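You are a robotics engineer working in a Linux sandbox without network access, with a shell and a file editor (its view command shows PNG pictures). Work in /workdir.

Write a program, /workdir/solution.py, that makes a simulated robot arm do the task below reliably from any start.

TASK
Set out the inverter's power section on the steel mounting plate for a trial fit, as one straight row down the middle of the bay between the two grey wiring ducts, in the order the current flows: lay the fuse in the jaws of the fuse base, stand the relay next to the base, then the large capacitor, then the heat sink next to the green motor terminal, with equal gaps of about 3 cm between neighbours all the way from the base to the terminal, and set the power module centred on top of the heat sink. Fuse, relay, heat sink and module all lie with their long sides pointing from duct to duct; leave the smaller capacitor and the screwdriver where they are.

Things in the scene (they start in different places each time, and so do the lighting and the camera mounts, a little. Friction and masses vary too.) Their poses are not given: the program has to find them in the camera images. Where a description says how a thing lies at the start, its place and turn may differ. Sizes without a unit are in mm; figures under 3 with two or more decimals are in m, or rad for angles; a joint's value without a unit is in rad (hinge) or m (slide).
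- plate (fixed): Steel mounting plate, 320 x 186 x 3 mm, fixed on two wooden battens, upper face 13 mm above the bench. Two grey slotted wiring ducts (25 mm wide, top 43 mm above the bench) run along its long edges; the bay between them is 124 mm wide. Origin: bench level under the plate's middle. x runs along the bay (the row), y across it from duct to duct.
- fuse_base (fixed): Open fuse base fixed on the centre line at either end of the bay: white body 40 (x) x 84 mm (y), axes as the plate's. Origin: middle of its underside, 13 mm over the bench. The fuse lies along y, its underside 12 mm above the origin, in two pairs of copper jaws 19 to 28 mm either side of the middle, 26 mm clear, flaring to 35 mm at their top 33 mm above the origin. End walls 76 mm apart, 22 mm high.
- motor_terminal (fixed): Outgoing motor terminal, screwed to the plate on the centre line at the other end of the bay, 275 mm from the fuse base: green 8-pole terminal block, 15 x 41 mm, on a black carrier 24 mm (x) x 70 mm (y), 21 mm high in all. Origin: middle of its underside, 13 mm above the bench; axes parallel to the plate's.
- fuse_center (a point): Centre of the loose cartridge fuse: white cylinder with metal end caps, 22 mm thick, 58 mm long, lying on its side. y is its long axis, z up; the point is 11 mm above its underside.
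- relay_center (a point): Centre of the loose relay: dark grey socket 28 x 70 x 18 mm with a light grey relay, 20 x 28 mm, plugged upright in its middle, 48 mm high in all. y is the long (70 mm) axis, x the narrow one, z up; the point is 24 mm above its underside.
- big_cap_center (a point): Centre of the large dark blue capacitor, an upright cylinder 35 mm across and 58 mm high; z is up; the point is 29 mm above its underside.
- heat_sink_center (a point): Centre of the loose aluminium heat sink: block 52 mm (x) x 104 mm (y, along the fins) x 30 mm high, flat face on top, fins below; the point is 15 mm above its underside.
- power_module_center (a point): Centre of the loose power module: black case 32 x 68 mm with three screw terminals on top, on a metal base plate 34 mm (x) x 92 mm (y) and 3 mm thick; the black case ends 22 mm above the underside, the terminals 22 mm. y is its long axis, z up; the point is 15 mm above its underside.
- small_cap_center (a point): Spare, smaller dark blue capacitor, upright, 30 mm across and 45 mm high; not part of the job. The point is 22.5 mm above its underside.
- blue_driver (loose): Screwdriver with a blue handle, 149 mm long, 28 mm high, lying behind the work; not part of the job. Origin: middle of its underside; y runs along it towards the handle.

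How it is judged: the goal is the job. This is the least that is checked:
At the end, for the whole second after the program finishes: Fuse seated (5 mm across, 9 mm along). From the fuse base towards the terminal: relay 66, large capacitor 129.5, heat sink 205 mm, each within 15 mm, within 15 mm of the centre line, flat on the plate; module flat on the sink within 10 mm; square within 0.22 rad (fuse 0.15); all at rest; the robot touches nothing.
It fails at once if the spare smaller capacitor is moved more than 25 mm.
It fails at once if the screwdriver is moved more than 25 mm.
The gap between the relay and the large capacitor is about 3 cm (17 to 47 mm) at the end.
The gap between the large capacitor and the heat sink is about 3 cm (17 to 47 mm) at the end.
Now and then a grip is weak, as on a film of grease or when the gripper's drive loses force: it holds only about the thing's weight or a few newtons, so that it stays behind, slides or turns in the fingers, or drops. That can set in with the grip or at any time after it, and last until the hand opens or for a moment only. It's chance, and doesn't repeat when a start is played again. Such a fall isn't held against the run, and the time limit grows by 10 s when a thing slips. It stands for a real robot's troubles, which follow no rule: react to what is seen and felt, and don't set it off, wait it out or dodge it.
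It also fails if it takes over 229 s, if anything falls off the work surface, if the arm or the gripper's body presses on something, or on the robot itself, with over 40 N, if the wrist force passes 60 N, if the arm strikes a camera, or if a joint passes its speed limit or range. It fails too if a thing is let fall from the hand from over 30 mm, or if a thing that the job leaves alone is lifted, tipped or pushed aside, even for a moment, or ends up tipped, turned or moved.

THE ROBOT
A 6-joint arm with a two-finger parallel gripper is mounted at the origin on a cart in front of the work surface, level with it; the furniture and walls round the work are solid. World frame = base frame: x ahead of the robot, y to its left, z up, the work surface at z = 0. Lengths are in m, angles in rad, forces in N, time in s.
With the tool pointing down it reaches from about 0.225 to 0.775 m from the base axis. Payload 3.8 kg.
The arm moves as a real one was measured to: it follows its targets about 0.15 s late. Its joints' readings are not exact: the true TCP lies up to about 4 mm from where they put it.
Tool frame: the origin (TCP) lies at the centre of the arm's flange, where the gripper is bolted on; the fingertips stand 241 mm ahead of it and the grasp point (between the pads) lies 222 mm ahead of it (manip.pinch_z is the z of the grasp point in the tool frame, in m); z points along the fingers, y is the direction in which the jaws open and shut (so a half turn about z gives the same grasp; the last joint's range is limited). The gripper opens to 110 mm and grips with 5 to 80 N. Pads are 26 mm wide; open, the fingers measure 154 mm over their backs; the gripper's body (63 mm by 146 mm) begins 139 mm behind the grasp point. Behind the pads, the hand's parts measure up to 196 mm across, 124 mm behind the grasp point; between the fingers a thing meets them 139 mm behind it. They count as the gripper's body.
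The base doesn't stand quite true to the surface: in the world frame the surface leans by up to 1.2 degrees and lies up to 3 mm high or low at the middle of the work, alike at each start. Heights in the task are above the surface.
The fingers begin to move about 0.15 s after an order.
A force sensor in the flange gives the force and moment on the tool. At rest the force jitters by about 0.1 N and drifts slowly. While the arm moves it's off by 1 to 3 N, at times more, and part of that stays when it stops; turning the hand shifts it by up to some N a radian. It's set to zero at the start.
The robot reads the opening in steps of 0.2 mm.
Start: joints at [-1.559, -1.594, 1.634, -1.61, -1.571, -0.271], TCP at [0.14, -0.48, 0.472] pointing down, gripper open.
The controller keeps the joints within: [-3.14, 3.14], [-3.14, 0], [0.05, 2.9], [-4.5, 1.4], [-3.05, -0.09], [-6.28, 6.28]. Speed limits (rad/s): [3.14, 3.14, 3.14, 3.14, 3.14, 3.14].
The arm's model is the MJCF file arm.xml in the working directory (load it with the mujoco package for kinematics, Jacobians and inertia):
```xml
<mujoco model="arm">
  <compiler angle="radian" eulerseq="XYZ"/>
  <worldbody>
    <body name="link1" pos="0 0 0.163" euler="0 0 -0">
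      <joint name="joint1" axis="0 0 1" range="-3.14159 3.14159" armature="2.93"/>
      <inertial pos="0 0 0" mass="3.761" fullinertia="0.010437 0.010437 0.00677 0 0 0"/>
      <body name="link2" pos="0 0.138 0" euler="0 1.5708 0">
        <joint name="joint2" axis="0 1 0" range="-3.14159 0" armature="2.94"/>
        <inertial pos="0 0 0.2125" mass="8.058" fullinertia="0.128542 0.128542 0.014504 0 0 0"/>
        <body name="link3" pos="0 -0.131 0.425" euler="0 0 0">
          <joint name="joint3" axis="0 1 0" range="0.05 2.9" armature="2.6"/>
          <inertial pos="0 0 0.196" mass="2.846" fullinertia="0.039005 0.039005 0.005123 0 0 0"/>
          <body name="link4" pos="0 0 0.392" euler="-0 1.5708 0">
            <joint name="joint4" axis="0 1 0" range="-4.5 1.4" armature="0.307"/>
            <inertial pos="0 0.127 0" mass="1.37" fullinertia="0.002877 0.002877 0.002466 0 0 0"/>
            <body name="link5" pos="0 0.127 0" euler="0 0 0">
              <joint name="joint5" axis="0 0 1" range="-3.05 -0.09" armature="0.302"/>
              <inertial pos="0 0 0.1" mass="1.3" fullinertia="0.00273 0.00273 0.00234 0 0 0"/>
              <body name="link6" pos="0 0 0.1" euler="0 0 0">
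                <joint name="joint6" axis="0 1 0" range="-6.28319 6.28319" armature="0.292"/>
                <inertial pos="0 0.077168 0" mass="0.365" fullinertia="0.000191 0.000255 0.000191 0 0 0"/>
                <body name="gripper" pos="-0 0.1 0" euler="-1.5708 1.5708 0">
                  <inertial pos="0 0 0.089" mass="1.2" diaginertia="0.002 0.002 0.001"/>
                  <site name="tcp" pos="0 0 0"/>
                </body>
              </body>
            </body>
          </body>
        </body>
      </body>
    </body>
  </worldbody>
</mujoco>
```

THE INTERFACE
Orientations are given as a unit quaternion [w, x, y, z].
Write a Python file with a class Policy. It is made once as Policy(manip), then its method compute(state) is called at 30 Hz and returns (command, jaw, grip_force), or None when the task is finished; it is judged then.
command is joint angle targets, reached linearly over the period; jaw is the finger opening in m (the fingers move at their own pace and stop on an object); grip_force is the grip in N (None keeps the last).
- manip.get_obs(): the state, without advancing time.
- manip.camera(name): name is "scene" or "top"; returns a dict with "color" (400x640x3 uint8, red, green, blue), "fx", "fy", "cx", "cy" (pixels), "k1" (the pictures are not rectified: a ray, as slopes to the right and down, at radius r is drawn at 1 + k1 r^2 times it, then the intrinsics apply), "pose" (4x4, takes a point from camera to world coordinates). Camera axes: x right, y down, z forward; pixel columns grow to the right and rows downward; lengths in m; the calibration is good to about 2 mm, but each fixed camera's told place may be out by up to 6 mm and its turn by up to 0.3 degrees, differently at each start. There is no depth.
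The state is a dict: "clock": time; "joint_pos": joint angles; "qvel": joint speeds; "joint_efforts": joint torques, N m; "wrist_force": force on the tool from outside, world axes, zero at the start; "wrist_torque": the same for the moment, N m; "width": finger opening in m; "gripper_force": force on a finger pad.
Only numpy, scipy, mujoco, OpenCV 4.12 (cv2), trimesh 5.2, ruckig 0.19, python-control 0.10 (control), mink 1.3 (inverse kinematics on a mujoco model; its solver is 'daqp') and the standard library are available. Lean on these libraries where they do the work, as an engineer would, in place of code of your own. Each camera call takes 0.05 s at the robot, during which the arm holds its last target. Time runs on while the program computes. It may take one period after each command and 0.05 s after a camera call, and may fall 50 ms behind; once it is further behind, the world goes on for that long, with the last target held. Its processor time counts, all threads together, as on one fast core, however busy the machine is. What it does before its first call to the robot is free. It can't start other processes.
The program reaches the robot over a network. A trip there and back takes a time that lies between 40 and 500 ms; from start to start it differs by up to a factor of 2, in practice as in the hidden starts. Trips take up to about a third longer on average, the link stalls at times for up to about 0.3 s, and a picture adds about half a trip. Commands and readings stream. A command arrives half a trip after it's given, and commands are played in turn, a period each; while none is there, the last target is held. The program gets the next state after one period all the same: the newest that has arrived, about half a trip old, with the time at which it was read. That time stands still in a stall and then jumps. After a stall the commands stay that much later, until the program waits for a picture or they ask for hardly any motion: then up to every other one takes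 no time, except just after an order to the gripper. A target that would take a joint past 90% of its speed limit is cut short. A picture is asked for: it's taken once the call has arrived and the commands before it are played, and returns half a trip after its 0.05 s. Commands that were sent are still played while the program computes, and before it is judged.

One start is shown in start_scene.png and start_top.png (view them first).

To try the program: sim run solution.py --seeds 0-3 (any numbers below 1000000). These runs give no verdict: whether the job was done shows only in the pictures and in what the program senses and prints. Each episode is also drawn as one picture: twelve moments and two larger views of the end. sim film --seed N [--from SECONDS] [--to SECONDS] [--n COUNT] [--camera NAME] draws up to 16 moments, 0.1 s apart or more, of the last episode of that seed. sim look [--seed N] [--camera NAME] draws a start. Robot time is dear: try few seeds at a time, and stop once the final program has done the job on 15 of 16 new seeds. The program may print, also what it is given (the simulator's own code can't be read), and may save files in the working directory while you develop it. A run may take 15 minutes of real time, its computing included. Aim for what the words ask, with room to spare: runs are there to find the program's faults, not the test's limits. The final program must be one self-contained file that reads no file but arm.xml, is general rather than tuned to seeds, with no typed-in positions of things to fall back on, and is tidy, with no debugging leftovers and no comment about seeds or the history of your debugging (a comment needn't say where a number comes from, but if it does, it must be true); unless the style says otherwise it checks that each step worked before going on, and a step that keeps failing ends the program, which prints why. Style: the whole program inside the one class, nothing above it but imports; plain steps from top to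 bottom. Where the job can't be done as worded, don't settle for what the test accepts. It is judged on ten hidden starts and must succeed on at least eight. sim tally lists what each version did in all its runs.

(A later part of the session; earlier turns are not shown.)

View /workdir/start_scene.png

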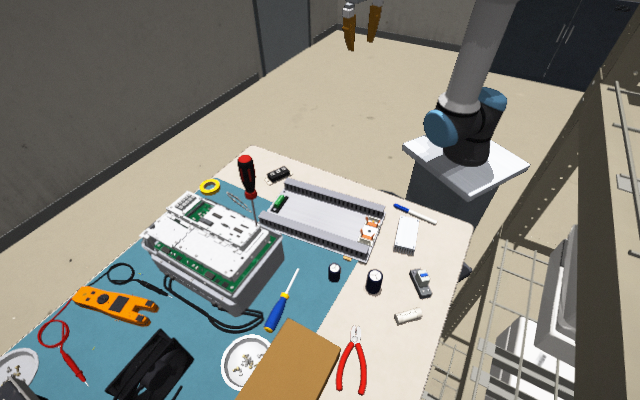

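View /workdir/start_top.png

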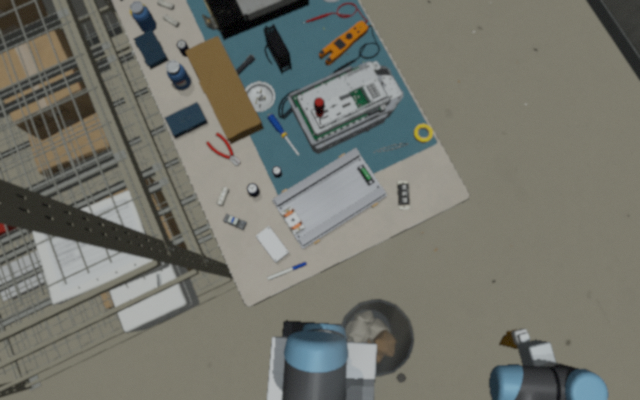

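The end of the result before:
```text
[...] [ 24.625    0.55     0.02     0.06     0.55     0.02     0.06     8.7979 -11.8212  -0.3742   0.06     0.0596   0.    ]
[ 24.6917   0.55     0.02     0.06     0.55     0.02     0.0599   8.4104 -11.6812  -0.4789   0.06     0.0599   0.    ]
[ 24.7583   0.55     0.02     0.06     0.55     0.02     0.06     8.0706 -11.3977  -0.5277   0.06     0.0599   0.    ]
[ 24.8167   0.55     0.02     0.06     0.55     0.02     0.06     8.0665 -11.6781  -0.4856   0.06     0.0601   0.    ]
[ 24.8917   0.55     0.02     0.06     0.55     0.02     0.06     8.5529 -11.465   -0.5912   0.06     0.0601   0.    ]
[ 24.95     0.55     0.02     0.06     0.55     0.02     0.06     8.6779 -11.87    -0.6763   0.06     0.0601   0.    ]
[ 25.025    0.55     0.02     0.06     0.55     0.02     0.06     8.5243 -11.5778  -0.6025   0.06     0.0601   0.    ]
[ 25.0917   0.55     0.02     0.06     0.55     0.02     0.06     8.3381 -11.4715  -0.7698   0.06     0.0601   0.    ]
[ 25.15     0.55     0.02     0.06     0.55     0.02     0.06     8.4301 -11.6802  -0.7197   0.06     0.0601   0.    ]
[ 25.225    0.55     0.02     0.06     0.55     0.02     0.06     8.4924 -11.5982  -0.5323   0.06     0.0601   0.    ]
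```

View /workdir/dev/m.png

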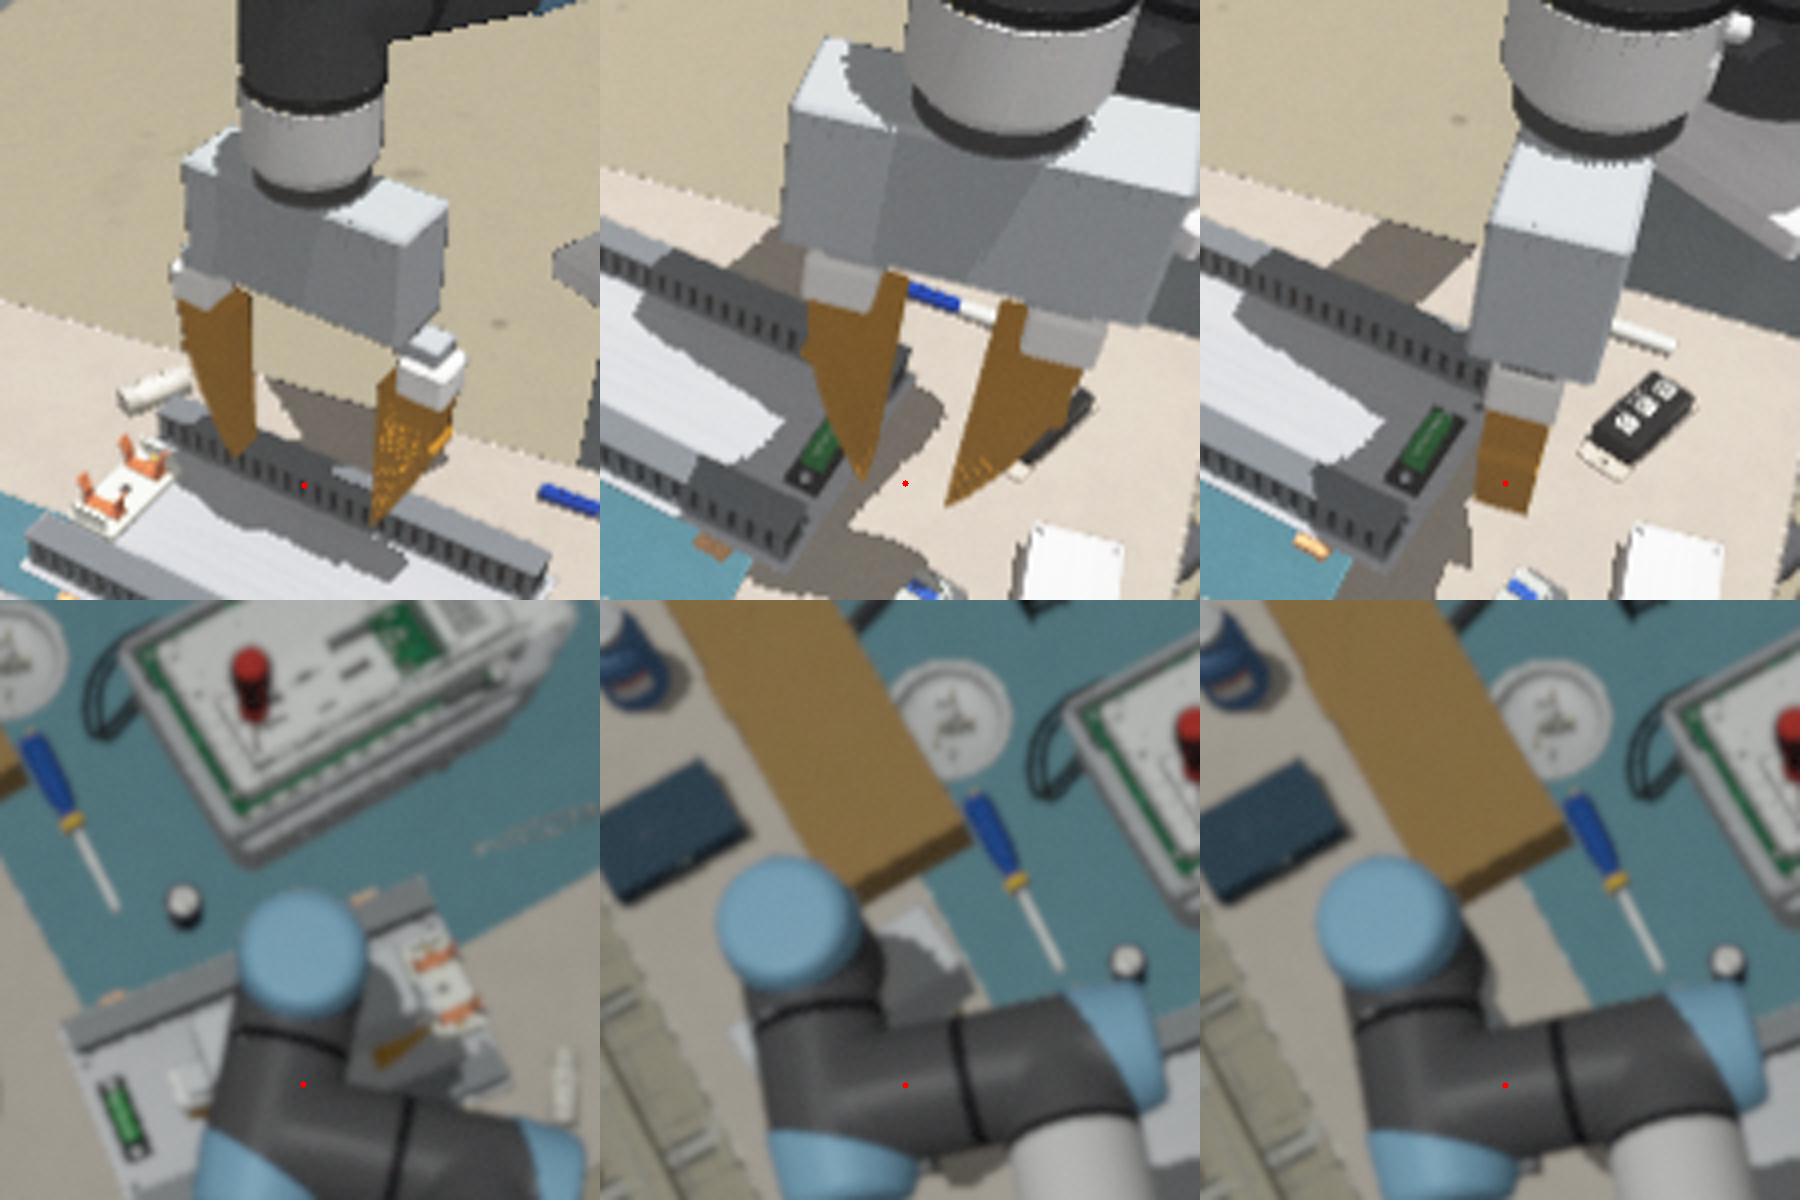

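```bash
cd /workdir; for s in $(seq 24 79); do for c in scene top; do f=$(sim look --seed $s --camera $c | awk '{print $2}'); mv $f data/look/${s}_$c.png; done; done
cat > dev/reg.py <<'E'
# approximate camera poses for "sim look" pictures, by registering the static clutter against a captured start
from u import *
from scipy.optimize import least_squares
from scipy.spatial.transform import Rotation as Ro
ref=load(0); sift=cv2.SIFT_create(contrastThreshold=0.02)
pts={'top':[(255,309),(466,186),(417,127),(430,137),(206,153),(214,143),(228,163),(234,168),(304,267),(298,271),(276,282),(386,144),(254,101),(316,56),(350,26),(300,22),(365,47),(276,117)],
'scene':[(238,151),(463,218),(195,193),(226,208),(388,203),(400,206),(426,216),(356,330),(355,345),(343,392),(369,392),(62,316),(138,334),(75,288),(105,287),(32,358),(55,393),(232,372),(165,400-15),(250,333)]}
for s in range(80):
    out={}
    for n in ref:
        r=ref[n]; im=cv2.imread(f'../data/look/{s}_{n}.png')[...,::-1].copy()
        g0=cv2.cvtColor(r['color'],cv2.COLOR_RGB2GRAY); g=cv2.cvtColor(im,cv2.COLOR_RGB2GRAY)
        k0,d0=sift.detectAndCompute(g0,None);k,d=sift.detectAndCompute(g,None)
        m=[a for a,b in cv2.BFMatcher().knnMatch(d0,d,k=2) if a.distance<.75*b.distance]
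        H,_=cv2.findHomography(np.float32([k0[a.queryIdx].pt for a in m]),np.float32([k[a.trainIdx].pt for a in m]),cv2.RANSAC,4)
        w=cv2.warpPerspective(im,H,(640,400),flags=cv2.WARP_INVERSE_MAP|cv2.INTER_CUBIC)
        pad=lambda a:cv2.copyMakeBorder(a,30,30,30,30,cv2.BORDER_REPLICATE)
        w=pad(w);a0=pad(r['color']);P=[];U=[]
        for x,y in pts[n]:
            R=cv2.matchTemplate(w[y+6:y+55,x+6:x+55],a0[y+20:y+41,x+20:x+41],cv2.TM_CCOEFF_NORMED)
            R=cv2.resize(R,None,fx=5,fy=5,interpolation=cv2.INTER_CUBIC);_,v,_,l=cv2.minMaxLoc(R)
            if v>.8:
                P.append(back(r,(x,y),0.008));U.append(cv2.perspectiveTransform(np.array([[np.array([x,y])+(np.array(l)-2)/5-14]]),H)[0,0])
        c={k:v for k,v in r.items() if k!='img'};c['color']=im
        def f(p):
            T=r['pose'].copy();T[:3,:3]=Ro.from_rotvec(p[:3]).as_matrix()@T[:3,:3];T[:3,3]+=p[3:];c['pose']=T
            return np.r_[(proj(c,P)-U).ravel()/.4,p[3:]/.03]
        o=least_squares(f,np.zeros(6));o=least_squares(f,o.x,loss='cauchy');e=f(o.x)
        if len(P)<9 or s==1: print(s,n,len(P),np.median(abs(e)),c['pose'][:3,3])
        out[n]=c
    pickle.dump(out,open(f'../data/look/{s}.pkl','wb'))
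E
cd dev; python reg.py; python -c "
from u import *
d=load(0)
T=d['top']['img'];S=d['scene']['img']
for n,(x,y) in dict(bench=(300,650),mat=(700,280),plate=(650,500),duct=(600,400),ductside=(700,620),base=(845,430),cop=(875,455),green=(460,580),sink=(190,630),fuse=(1010,560),captop=(160,432),capside=(180,462),sock=(278,555),rel=(262,528),blue=(260,513),mod=(388,810),modp=(370,865),batten=(560,711),floor=(1000,900)).items(): print(n,(T[100+y//5,190+x//5]/T[230,250]).round(2),T[100+y//5,190+x//5].round())
"
```

```text
1 scene 17 0.4102080641594341 [0.90994454 0.51848142 0.67604767]
1 top 18 0.48821594755807496 [ 0.28598553 -0.00348671  1.5405645 ]
bench [1. 1. 1.] [153. 149. 138.]
mat [0.52 0.76 0.87] [ 80. 114. 120.]
plate [1.04 1.09 1.18] [160. 163. 163.]
duct [0.73 0.79 0.86] [113. 118. 119.]
ductside [0.7  0.75 0.82] [107. 111. 113.]
base [1.23 1.27 1.31] [189. 190. 181.]
cop [1.09 0.78 0.6 ] [168. 116.  82.]
green [0.49 0.86 0.62] [ 75. 128.  86.]
sink [1.3  1.34 1.43] [199. 199. 198.]
fuse [1.14 1.16 1.18] [174. 172. 163.]
captop [1.14 1.18 1.23] [175. 176. 170.]
capside [0.09 0.11 0.17] [13. 16. 24.]
sock [0.67 0.71 0.77] [102. 105. 106.]
rel [1.03 1.1  1.15] [158. 163. 159.]
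blue [0.61 0.76 1.09] [ 93. 113. 151.]
mod [0.4  0.4  0.41] [61. 60. 57.]
modp [1.1  1.1  1.11] [169. 164. 153.]
batten [1.02 0.89 0.78] [156. 133. 108.]
floor [0.86 0.86 0.81] [132. 128. 112.]
```

```bash
cd /workdir/dev; cat > vis.py <<'E'
import cv2
import numpy as np
from scipy.optimize import least_squares
from scipy.spatial.transform import Rotation


class V:
    BLUR = {"top": 1.0, "scene": 0.45}
    REACH = (0.25, 0.80)

    @staticmethod
    def frame(xyz=(0, 0, 0), turn=(0, 0, 0)):
        T = np.eye(4)
        T[:3, :3] = cv2.Rodrigues(np.array(turn, float))[0]
        T[:3, 3] = xyz
        return T

    @staticmethod
    def apply(T, points):
        return np.asarray(points) @ T[:3, :3].T + T[:3, 3]

    @staticmethod
    def solid(lower, upper, colour):
        n = len(lower)
        points = np.vstack([lower, upper]) / 1000
        faces = [list(range(n)), list(range(n, 2 * n))]
        faces += [[i, (i + 1) % n, (i + 1) % n + n, i + n] for i in range(n)]
        planes = []
        for face in faces:
            a, b, c = points[face[:3]]
            normal = np.cross(b - a, c - b)
            normal /= np.linalg.norm(normal)
            if normal @ (a - points.mean(0)) < 0:
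                normal = -normal
                face.reverse()
            planes.append([*normal, -normal @ a])
        return {"points": points, "faces": faces, "planes": np.array(planes), "colour": np.ones(3) * colour}

    def box(self, sx, sy, z0, z1, colour, x=0, y=0):
        ring = np.array([[1, 1, 0], [-1, 1, 0], [-1, -1, 0], [1, -1, 0]]) * [sx / 2, sy / 2, 0]
        return self.solid(ring + [x, y, z0], ring + [x, y, z1], colour)

    def can(self, across, z0, z1, colour):
        a = np.arange(12) * np.pi / 6
        ring = np.c_[np.cos(a), np.sin(a), 0 * a] * across * 0.51
        return self.solid(ring + [0, 0, z0], ring + [0, 0, z1], colour)

    def plate(self, bx=-136, dl=312, gx=0, bh=10, ch=6, tx=110, tw=22, tl=206, ww=30):
        white, copper = (1.27, 1.3, 1.33), (1.2, 0.72, 0.45)
        box = self.box
        return ([box(tw, tl, 0, 10, (1.15, 0.95, 0.75), x=x) for x in (-tx, tx)]
                + [box(320, 186, 10, 13, (1.06, 1.1, 1.2)),
                   box(24, 70, 13, 13 + ch, 0.22, x=bx + 275),
                   box(15, 41, 13 + ch, 34, (0.35, 0.85, 0.5), x=bx + 275 + gx),
                   box(40, 84, 13, 13 + bh, white, x=bx)]
                + [box(ww, 4, 13 + bh, 35, white, bx, y) for y in (-40, 40)]
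                + [box(28, 9, 13 + bh, 25.1, copper, bx, y) for y in (-23.5, 23.5)]
                + [box(3, 9, 25, 46, copper, bx + x, y) for y in (-23.5, 23.5) for x in (-15.5, 15.5)]
                + [box(dl, 25, 13, 43, (0.73, 0.78, 0.86), y=y) for y in (-74.5, 74.5)])

    def __init__(self):
        box, can = self.box, self.can
        a = (np.arange(8) + 0.5) * np.pi / 4
        ring = 11.6 * np.c_[np.cos(a), 0 * a, np.sin(a)]
        navy = (0.13, 0.15, 0.24)
        self.shape = {
            "plate": self.plate(),
            "fuse": [self.solid(ring - [0, 29, 0], ring + [0, 29, 0], (1.25, 1.27, 1.3))],
            "relay": [box(28, 70, -24, -6, (0.55, 0.57, 0.62)), box(20, 28, -6, 23.5, (1.1, 1.17, 1.2)),
                      box(16, 8, 23.5, 24, (0.3, 0.55, 1.25))],
            "capacitor": [can(35, -29, 28.8, navy), can(28, 28.8, 29, (1.25, 1.29, 1.36))],
            "spare": [can(30, -22.5, 22.3, navy), can(24, 22.3, 22.5, (1.25, 1.29, 1.36))],
            "sink": [box(52, 104, -15, 15, (1.25, 1.3, 1.4))],
            "module": [box(34, 92, -15, -12, (1.2, 1.2, 1.2)), box(32, 68, -12, 6.5, 0.22)]
            + [box(13, 12, 6.5, 7, 1.15, y=y) for y in (-21, 0, 21)],
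        }

    def project(self, cam, points):
        local = (np.asarray(points) - cam["pose"][:3, 3]) @ cam["pose"][:3, :3]
        slope = local[..., :2] / local[..., 2:]
        slope = slope * (1 + cam["k1"] * (slope ** 2).sum(-1, keepdims=True))
        return slope * [cam["fx"], cam["fy"]] + [cam["cx"], cam["cy"]]

    def corners(self, solids):
        return np.vstack([s["points"] for s in solids])

    def window(self, cam, points, margin):
        uv = self.project(cam, points)
        size = np.array(cam["color"].shape[1::-1])
        u0, v0 = np.clip(uv.min(0) - margin, 0, size - 2).astype(int)
        u1, v1 = np.clip(uv.max(0) + margin + 1, 2, size).astype(int)
        return np.s_[v0:v1, u0:u1]

    def draw(self, cam, solids, pose, window, faces=None):
        """Share of each pixel covered by each visible face."""
        eye = np.linalg.solve(pose, cam["pose"][:, 3])
        if faces is None:
            order = sorted(range(len(solids)), key=lambda i: -abs(eye[2] - solids[i]["points"][:, 2].max()))
            faces = [(i, np.flatnonzero(solids[i]["planes"] @ eye > 0)) for i in order]
        rows, cols = window
        h, w = rows.stop - rows.start, cols.stop - cols.start
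        cover = np.zeros((h, w, sum(len(f) for _, f in faces)), np.float32)
        k = 0
        for i, shown in faces:
            uv = self.project(cam, self.apply(pose, solids[i]["points"])) - [cols.start, rows.start]
            u0, v0 = np.clip(uv.min(0) - 1, 0, [w, h]).astype(int)
            u1, v1 = np.clip(uv.max(0) + 2, 0, [w, h]).astype(int)
            u, v = np.arange(u0, u1)[None, :, None], np.arange(v0, v1)[:, None, None]
            patch, first = cover[v0:v1, u0:u1], k
            for j in shown:
                ring = solids[i]["faces"][j]
                a = uv[ring]
                edge = uv[ring[1:] + ring[:1]] - a
                edge /= np.hypot(*edge.T)[:, None] + 1e-9
                inside = np.clip((u - a[:, 0]) * edge[:, 1] - (v - a[:, 1]) * edge[:, 0] + 0.5, 0, 1)
                half = len(ring) // 2
                patch[..., k] = np.maximum(inside[..., :half] + inside[..., half:] - 1, 0).prod(-1)
                k += 1
            patch[..., :first] *= 1 - np.minimum(patch[..., first:k].sum(-1, keepdims=True), 1)
        return self.blur(cover, self.BLUR[cam["name"]]), faces

    @staticmethod
    def blur(image, sigma):
        size = 2 * int(np.ceil(2.5 * sigma)) + 1
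        return cv2.GaussianBlur(image, (size, size), sigma).reshape(image.shape)

    def tints(self, solids, pose, faces):
        colour = np.vstack([np.tile(solids[i]["colour"], (len(f), 1)) for i, f in faces])
        up = np.concatenate([solids[i]["planes"][f, :3] @ pose[2, :3] for i, f in faces]).clip(0, 1)
        return (colour * (0.6 + 0.4 * up[:, None])).astype(np.float32), up

    def depth(self, cam, solids, pose, window):
        v, u = np.mgrid[window]
        slope = np.stack([(u - cam["cx"]) / cam["fx"], (v - cam["cy"]) / cam["fy"]], -1)
        slope /= 1 + cam["k1"] * (slope ** 2).sum(-1, keepdims=True)
        eye = np.linalg.solve(pose, cam["pose"])
        rays = np.dstack([slope, np.ones(u.shape)]) @ eye[:3, :3].T
        depth = np.full(u.shape, 9.0)
        for s in solids:
            along = rays @ s["planes"][:, :3].T + 1e-12
            t = -(s["planes"] @ eye[:, 3]) / along
            enter, leave = np.where(along < 0, t, 0).max(-1), np.where(along > 0, t, 9).min(-1)
            depth = np.where(enter < leave, np.minimum(enter, depth), depth)
        return depth

    def nudge(self, pose, step):
        moved = self.frame(pose[:3, 3] + step[:3], step[3:])
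        moved[:3, :3] = moved[:3, :3] @ pose[:3, :3]
        return moved

    def fit(self, cams, solids, pose, free=(0, 1, 5), others=(), rounds=8):
        """Move a model until its drawing matches the pictures."""
        points = self.corners(solids)
        unit = np.diag([5e-4] * 3 + [1e-3 / np.ptp(points, axis=0).max()] * 3)[list(free)]
        views = []
        for cam in cams:
            window = self.window(cam, self.apply(pose, points), 7)
            seen = np.ones(cam["color"][window].shape[:2], np.uint8)
            if others:
                near = cv2.erode(self.depth(cam, solids, pose, window), np.ones((5, 5)))
                for other, place in others:
                    seen &= (near > 8) | (self.depth(cam, other, place, window) > near - 0.004)
            views.append({"cam": cam, "window": window, "seen": seen[..., None].astype(np.float32), "weight": 1})
        for _ in range(rounds):
            H, g, scores = 0.02 * np.eye(len(unit)), 0, []
            for view in views:
                cam, window = view["cam"], view["window"]
                image = cam["color"][window] / cam["white"]
                cover, faces = self.draw(cam, solids, pose, window)
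                nominal, up = self.tints(solids, pose, faces)
                alpha = cover.sum(-1, keepdims=True).clip(0, 1)
                empty = cam["empty"][window] / cam["white"] + 0.02 if "empty" in cam else np.ones_like(image)
                outside = np.exp(-40 * alpha)
                ground = empty * ((self.blur(outside * image, 1.2) + 1e-3 * (outside * image).mean((0, 1)))
                                  / (self.blur(outside * empty, 1.2) + 1e-3 * (outside * empty).mean((0, 1))))
                target = image - (1 - alpha) * ground
                A = cover.reshape(-1, len(up))
                Aw = (cover * (view["seen"] * view["weight"])).reshape(A.shape)
                colour = np.linalg.solve(Aw.T @ A + 0.3 * np.eye(len(up)), Aw.T @ target.reshape(-1, 3) + 0.3 * nominal).astype(np.float32)
                miss = target - cover @ colour
                view["weight"] = 1 / (1 + (miss ** 2).mean(-1, keepdims=True) / 0.08 ** 2)
                J = []
                for step in unit:
                    change = self.draw(cam, solids, self.nudge(pose, step), window, faces)[0] - cover
                    J.append((change @ colour - change.sum(-1, keepdims=True) * ground).ravel())
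                J = np.array(J)
                Jw = J * np.repeat(view["seen"] * view["weight"], 3)
                H, g = H + Jw @ J.T / 0.05, g + Jw @ miss.ravel() / 0.05
                view.update(image=image, model=image - miss, ground=ground, alpha=alpha, colour=colour, nominal=nominal, up=up, cover=cover, faces=faces)
            step = 1.3 * np.linalg.solve(H, g)
            pose = self.nudge(pose, step.clip(-6, 6) @ unit)
            if abs(step).max() < 0.15:
                break
        return pose, views

    def search(self, cams, solids, rest, yaws, spots, count, tile=0.15):
        """Best places for a model among the spots, by template matching."""
        score = np.zeros((len(spots), len(yaws)))
        tiles = np.floor((spots - spots.min(0)) / tile) @ [1, 1000]
        points = self.corners(solids)
        for key in np.unique(tiles):
            here = np.flatnonzero(tiles == key)
            middle = spots[here].mean(0)
            for cam in cams:
                level = np.full(len(here), rest[2, 3] + points[:, 2].mean())
                shift = self.project(cam, np.c_[spots[here], level]) - self.project(cam, [*middle, level[0]])
                shift = np.rint(shift).astype(int)
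                low, span = shift.min(0), np.ptp(shift, axis=0)
                padded = cv2.copyMakeBorder(cam["color"], *[200] * 4, cv2.BORDER_REFLECT)
                for j, yaw in enumerate(yaws):
                    pose = self.frame([*middle, 0], [0, 0, yaw]) @ rest
                    rows, cols = window = self.window(cam, self.apply(pose, points), 4)
                    cover, faces = self.draw(cam, solids, pose, window)
                    alpha = cover.sum(-1, keepdims=True)
                    template = (cover @ self.tints(solids, pose, faces)[0] + 1 - alpha)
                    mask = cv2.dilate((alpha > 0.3).astype(np.float32), np.ones((5, 5)))
                    u, v = low + [cols.start + 200, rows.start + 200]
                    image = padded[v:v + span[1] + mask.shape[0], u:u + span[0] + mask.shape[1]] / cam["white"]
                    n = mask.sum()
                    template = (template - template[mask > 0].mean()) * mask[..., None]
                    cross = cv2.matchTemplate(image, template, cv2.TM_CCORR)
                    spread = (cv2.matchTemplate((image ** 2).sum(-1), mask, cv2.TM_CCORR)
                              - cv2.matchTemplate(image.sum(-1), mask, cv2.TM_CCORR) ** 2 / (3 * n))
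                    energy = (template ** 2).sum()
                    match = cross / np.sqrt((spread + 0.1 * energy) * energy)
                    if cam["name"] == "scene":
                        match = 0.5 * cv2.dilate(match, np.ones((5, 5)))
                    score[here, j] += match[tuple((shift - low).T[::-1])]
        best, found = score.max(1), []
        for _ in range(count):
            i = best.argmax()
            found.append((best[i], self.frame([*spots[i], 0], [0, 0, yaws[score[i].argmax()]]) @ rest))
            best[np.linalg.norm(spots - spots[i], axis=1) < 0.03] = -9
        return found
E
cat > t1.py <<'E'
import os;os.environ['OMP_NUM_THREADS']='1';os.environ['OPENBLAS_NUM_THREADS']='1'
from u import *;from vis import *;import time,sys
cv2.setNumThreads(1)
np.set_printoptions(precision=3,suppress=True,linewidth=200)
v=V()
def get(s):
    d=pickle.load(open(f'../data/look/{s}.pkl','rb'))
    X,Y=np.meshgrid(np.arange(0,.8,.003),np.arange(-.6,.6,.003));sp=np.c_[X.ravel(),Y.ravel()];r=np.hypot(*sp.T)
    sp=sp[(r>.3)&(r<.8)&(abs(sp[:,1])<sp[:,0])]
    for n,c in d.items():
        c['name']=n;uv=v.project(c,np.c_[sp,0*sp[:,0]]).astype(int).clip(0,[639,399]);px=c['color'][uv[:,1],uv[:,0]].astype(np.float32)
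        g=px.sum(1);lo,hi=np.percentile(g,[55,80]);c['white']=np.median(px[(g>=lo)&(g<=hi)],0)
    return d,sp
def show(views,f=4): return [cv2.resize(np.vstack([w['image'],w['model']*(.5+.5*w['seen']),.8+2*(w['image']-w['model'])])*170,None,fx=f,fy=f,interpolation=cv2.INTER_NEAREST) for w in views]
def row(a):
    h=max(x.shape[0] for x in a);return np.hstack([np.pad(x,((0,h-x.shape[0]),(0,2),(0,0))) for x in a])
def col(a):
    h=max(x.shape[1] for x in a);return np.vstack([np.pad(x,((0,2),(0,h-x.shape[1]),(0,0))) for x in a])
if __name__=='__main__':
    d,sp=get(int(sys.argv[1]));T,S=d['top'],d['scene'];print(T['white'],S['white'])
    t=time.time();c=v.search([T],v.shape['plate'],np.eye(4),np.arange(72)*np.pi/36,sp,2,9);print([(a,b[:2,3]) for a,b in c],time.time()-t)
    t=time.time();P,w=v.fit([T],v.shape['plate'],c[0][1],rounds=15);P2,w2=v.fit([S],v.shape['plate'],P,rounds=15);print(P[:3,3],P2[:3,3],time.time()-t)
    save('a.png',row(show(w+w2,5)));o=[]
    for n in list(v.shape)[1:]:
        t=time.time();sh=v.shape[n];c=v.search([T,S],sh,v.frame([0,0,-v.corners(sh)[:,2].min()]),[0] if n in('capacitor','spare') else np.arange(12)*np.pi/12,sp,3);t1=time.time()
        p,w=v.fit([T],sh,c[0][1]);p2,w2=v.fit([S],sh,p,others=[(v.shape['plate'],P2)]);print(n,[(round(a,2),b[:2,3]) for a,b in c],p[:2,3],p2[:2,3],t1-t,time.time()-t1);o+=show(w+w2,4)
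    save('b.png',row(o))
E
python t1.py 0
```

View /workdir/dev/a.png

View /workdir/dev/b.png

```text
[154. 149. 139.] [210. 199. 186.]
[(np.float64(0.7830948233604431), array([0.585, 0.033])), (np.float64(0.6094842553138733), array([ 0.597, -0.006]))] 1.8929705619812012
[0.585 0.034 0.   ] [0.577 0.034 0.   ] 0.6547203063964844
fuse [(np.float64(1.14), array([ 0.558, -0.183])), (np.float64(0.91), array([0.342, 0.162])), (np.float64(0.79), array([0.726, 0.183]))] [ 0.557 -0.186] [ 0.551 -0.183] 1.3776905536651611 0.023997783660888672
relay [(np.float64(1.19), array([0.57 , 0.285])), (np.float64(0.78), array([0.57 , 0.174])), (np.float64(0.71), array([0.621, 0.363]))] [0.572 0.285] [0.569 0.287] 1.6847012042999268 0.03486037254333496
capacitor [(np.float64(1.18), array([0.621, 0.348])), (np.float64(0.93), array([0.702, 0.117])), (np.float64(0.74), array([0.57 , 0.285]))] [0.623 0.349] [0.62  0.347] 0.1799304485321045 0.051572561264038086
spare [(np.float64(1.06), array([0.702, 0.117])), (np.float64(1.02), array([0.621, 0.348])), (np.float64(0.74), array([0.567, 0.282]))] [0.705 0.117] [0.7   0.111] 0.17078542709350586 0.04363274574279785
sink [(np.float64(1.27), array([0.501, 0.336])), (np.float64(0.92), array([0.54, 0.12])), (np.float64(0.78), array([0.525, 0.09 ]))] [0.502 0.334] [0.491 0.331] 1.889740228652954 0.03442883491516113
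module [(np.float64(1.1), array([0.396, 0.222])), (np.float64(0.92), array([0.57 , 0.285])), (np.float64(0.72), array([0.534, 0.162]))] [0.398 0.223] [0.399 0.224] 2.0431978702545166 0.0524139404296875
```

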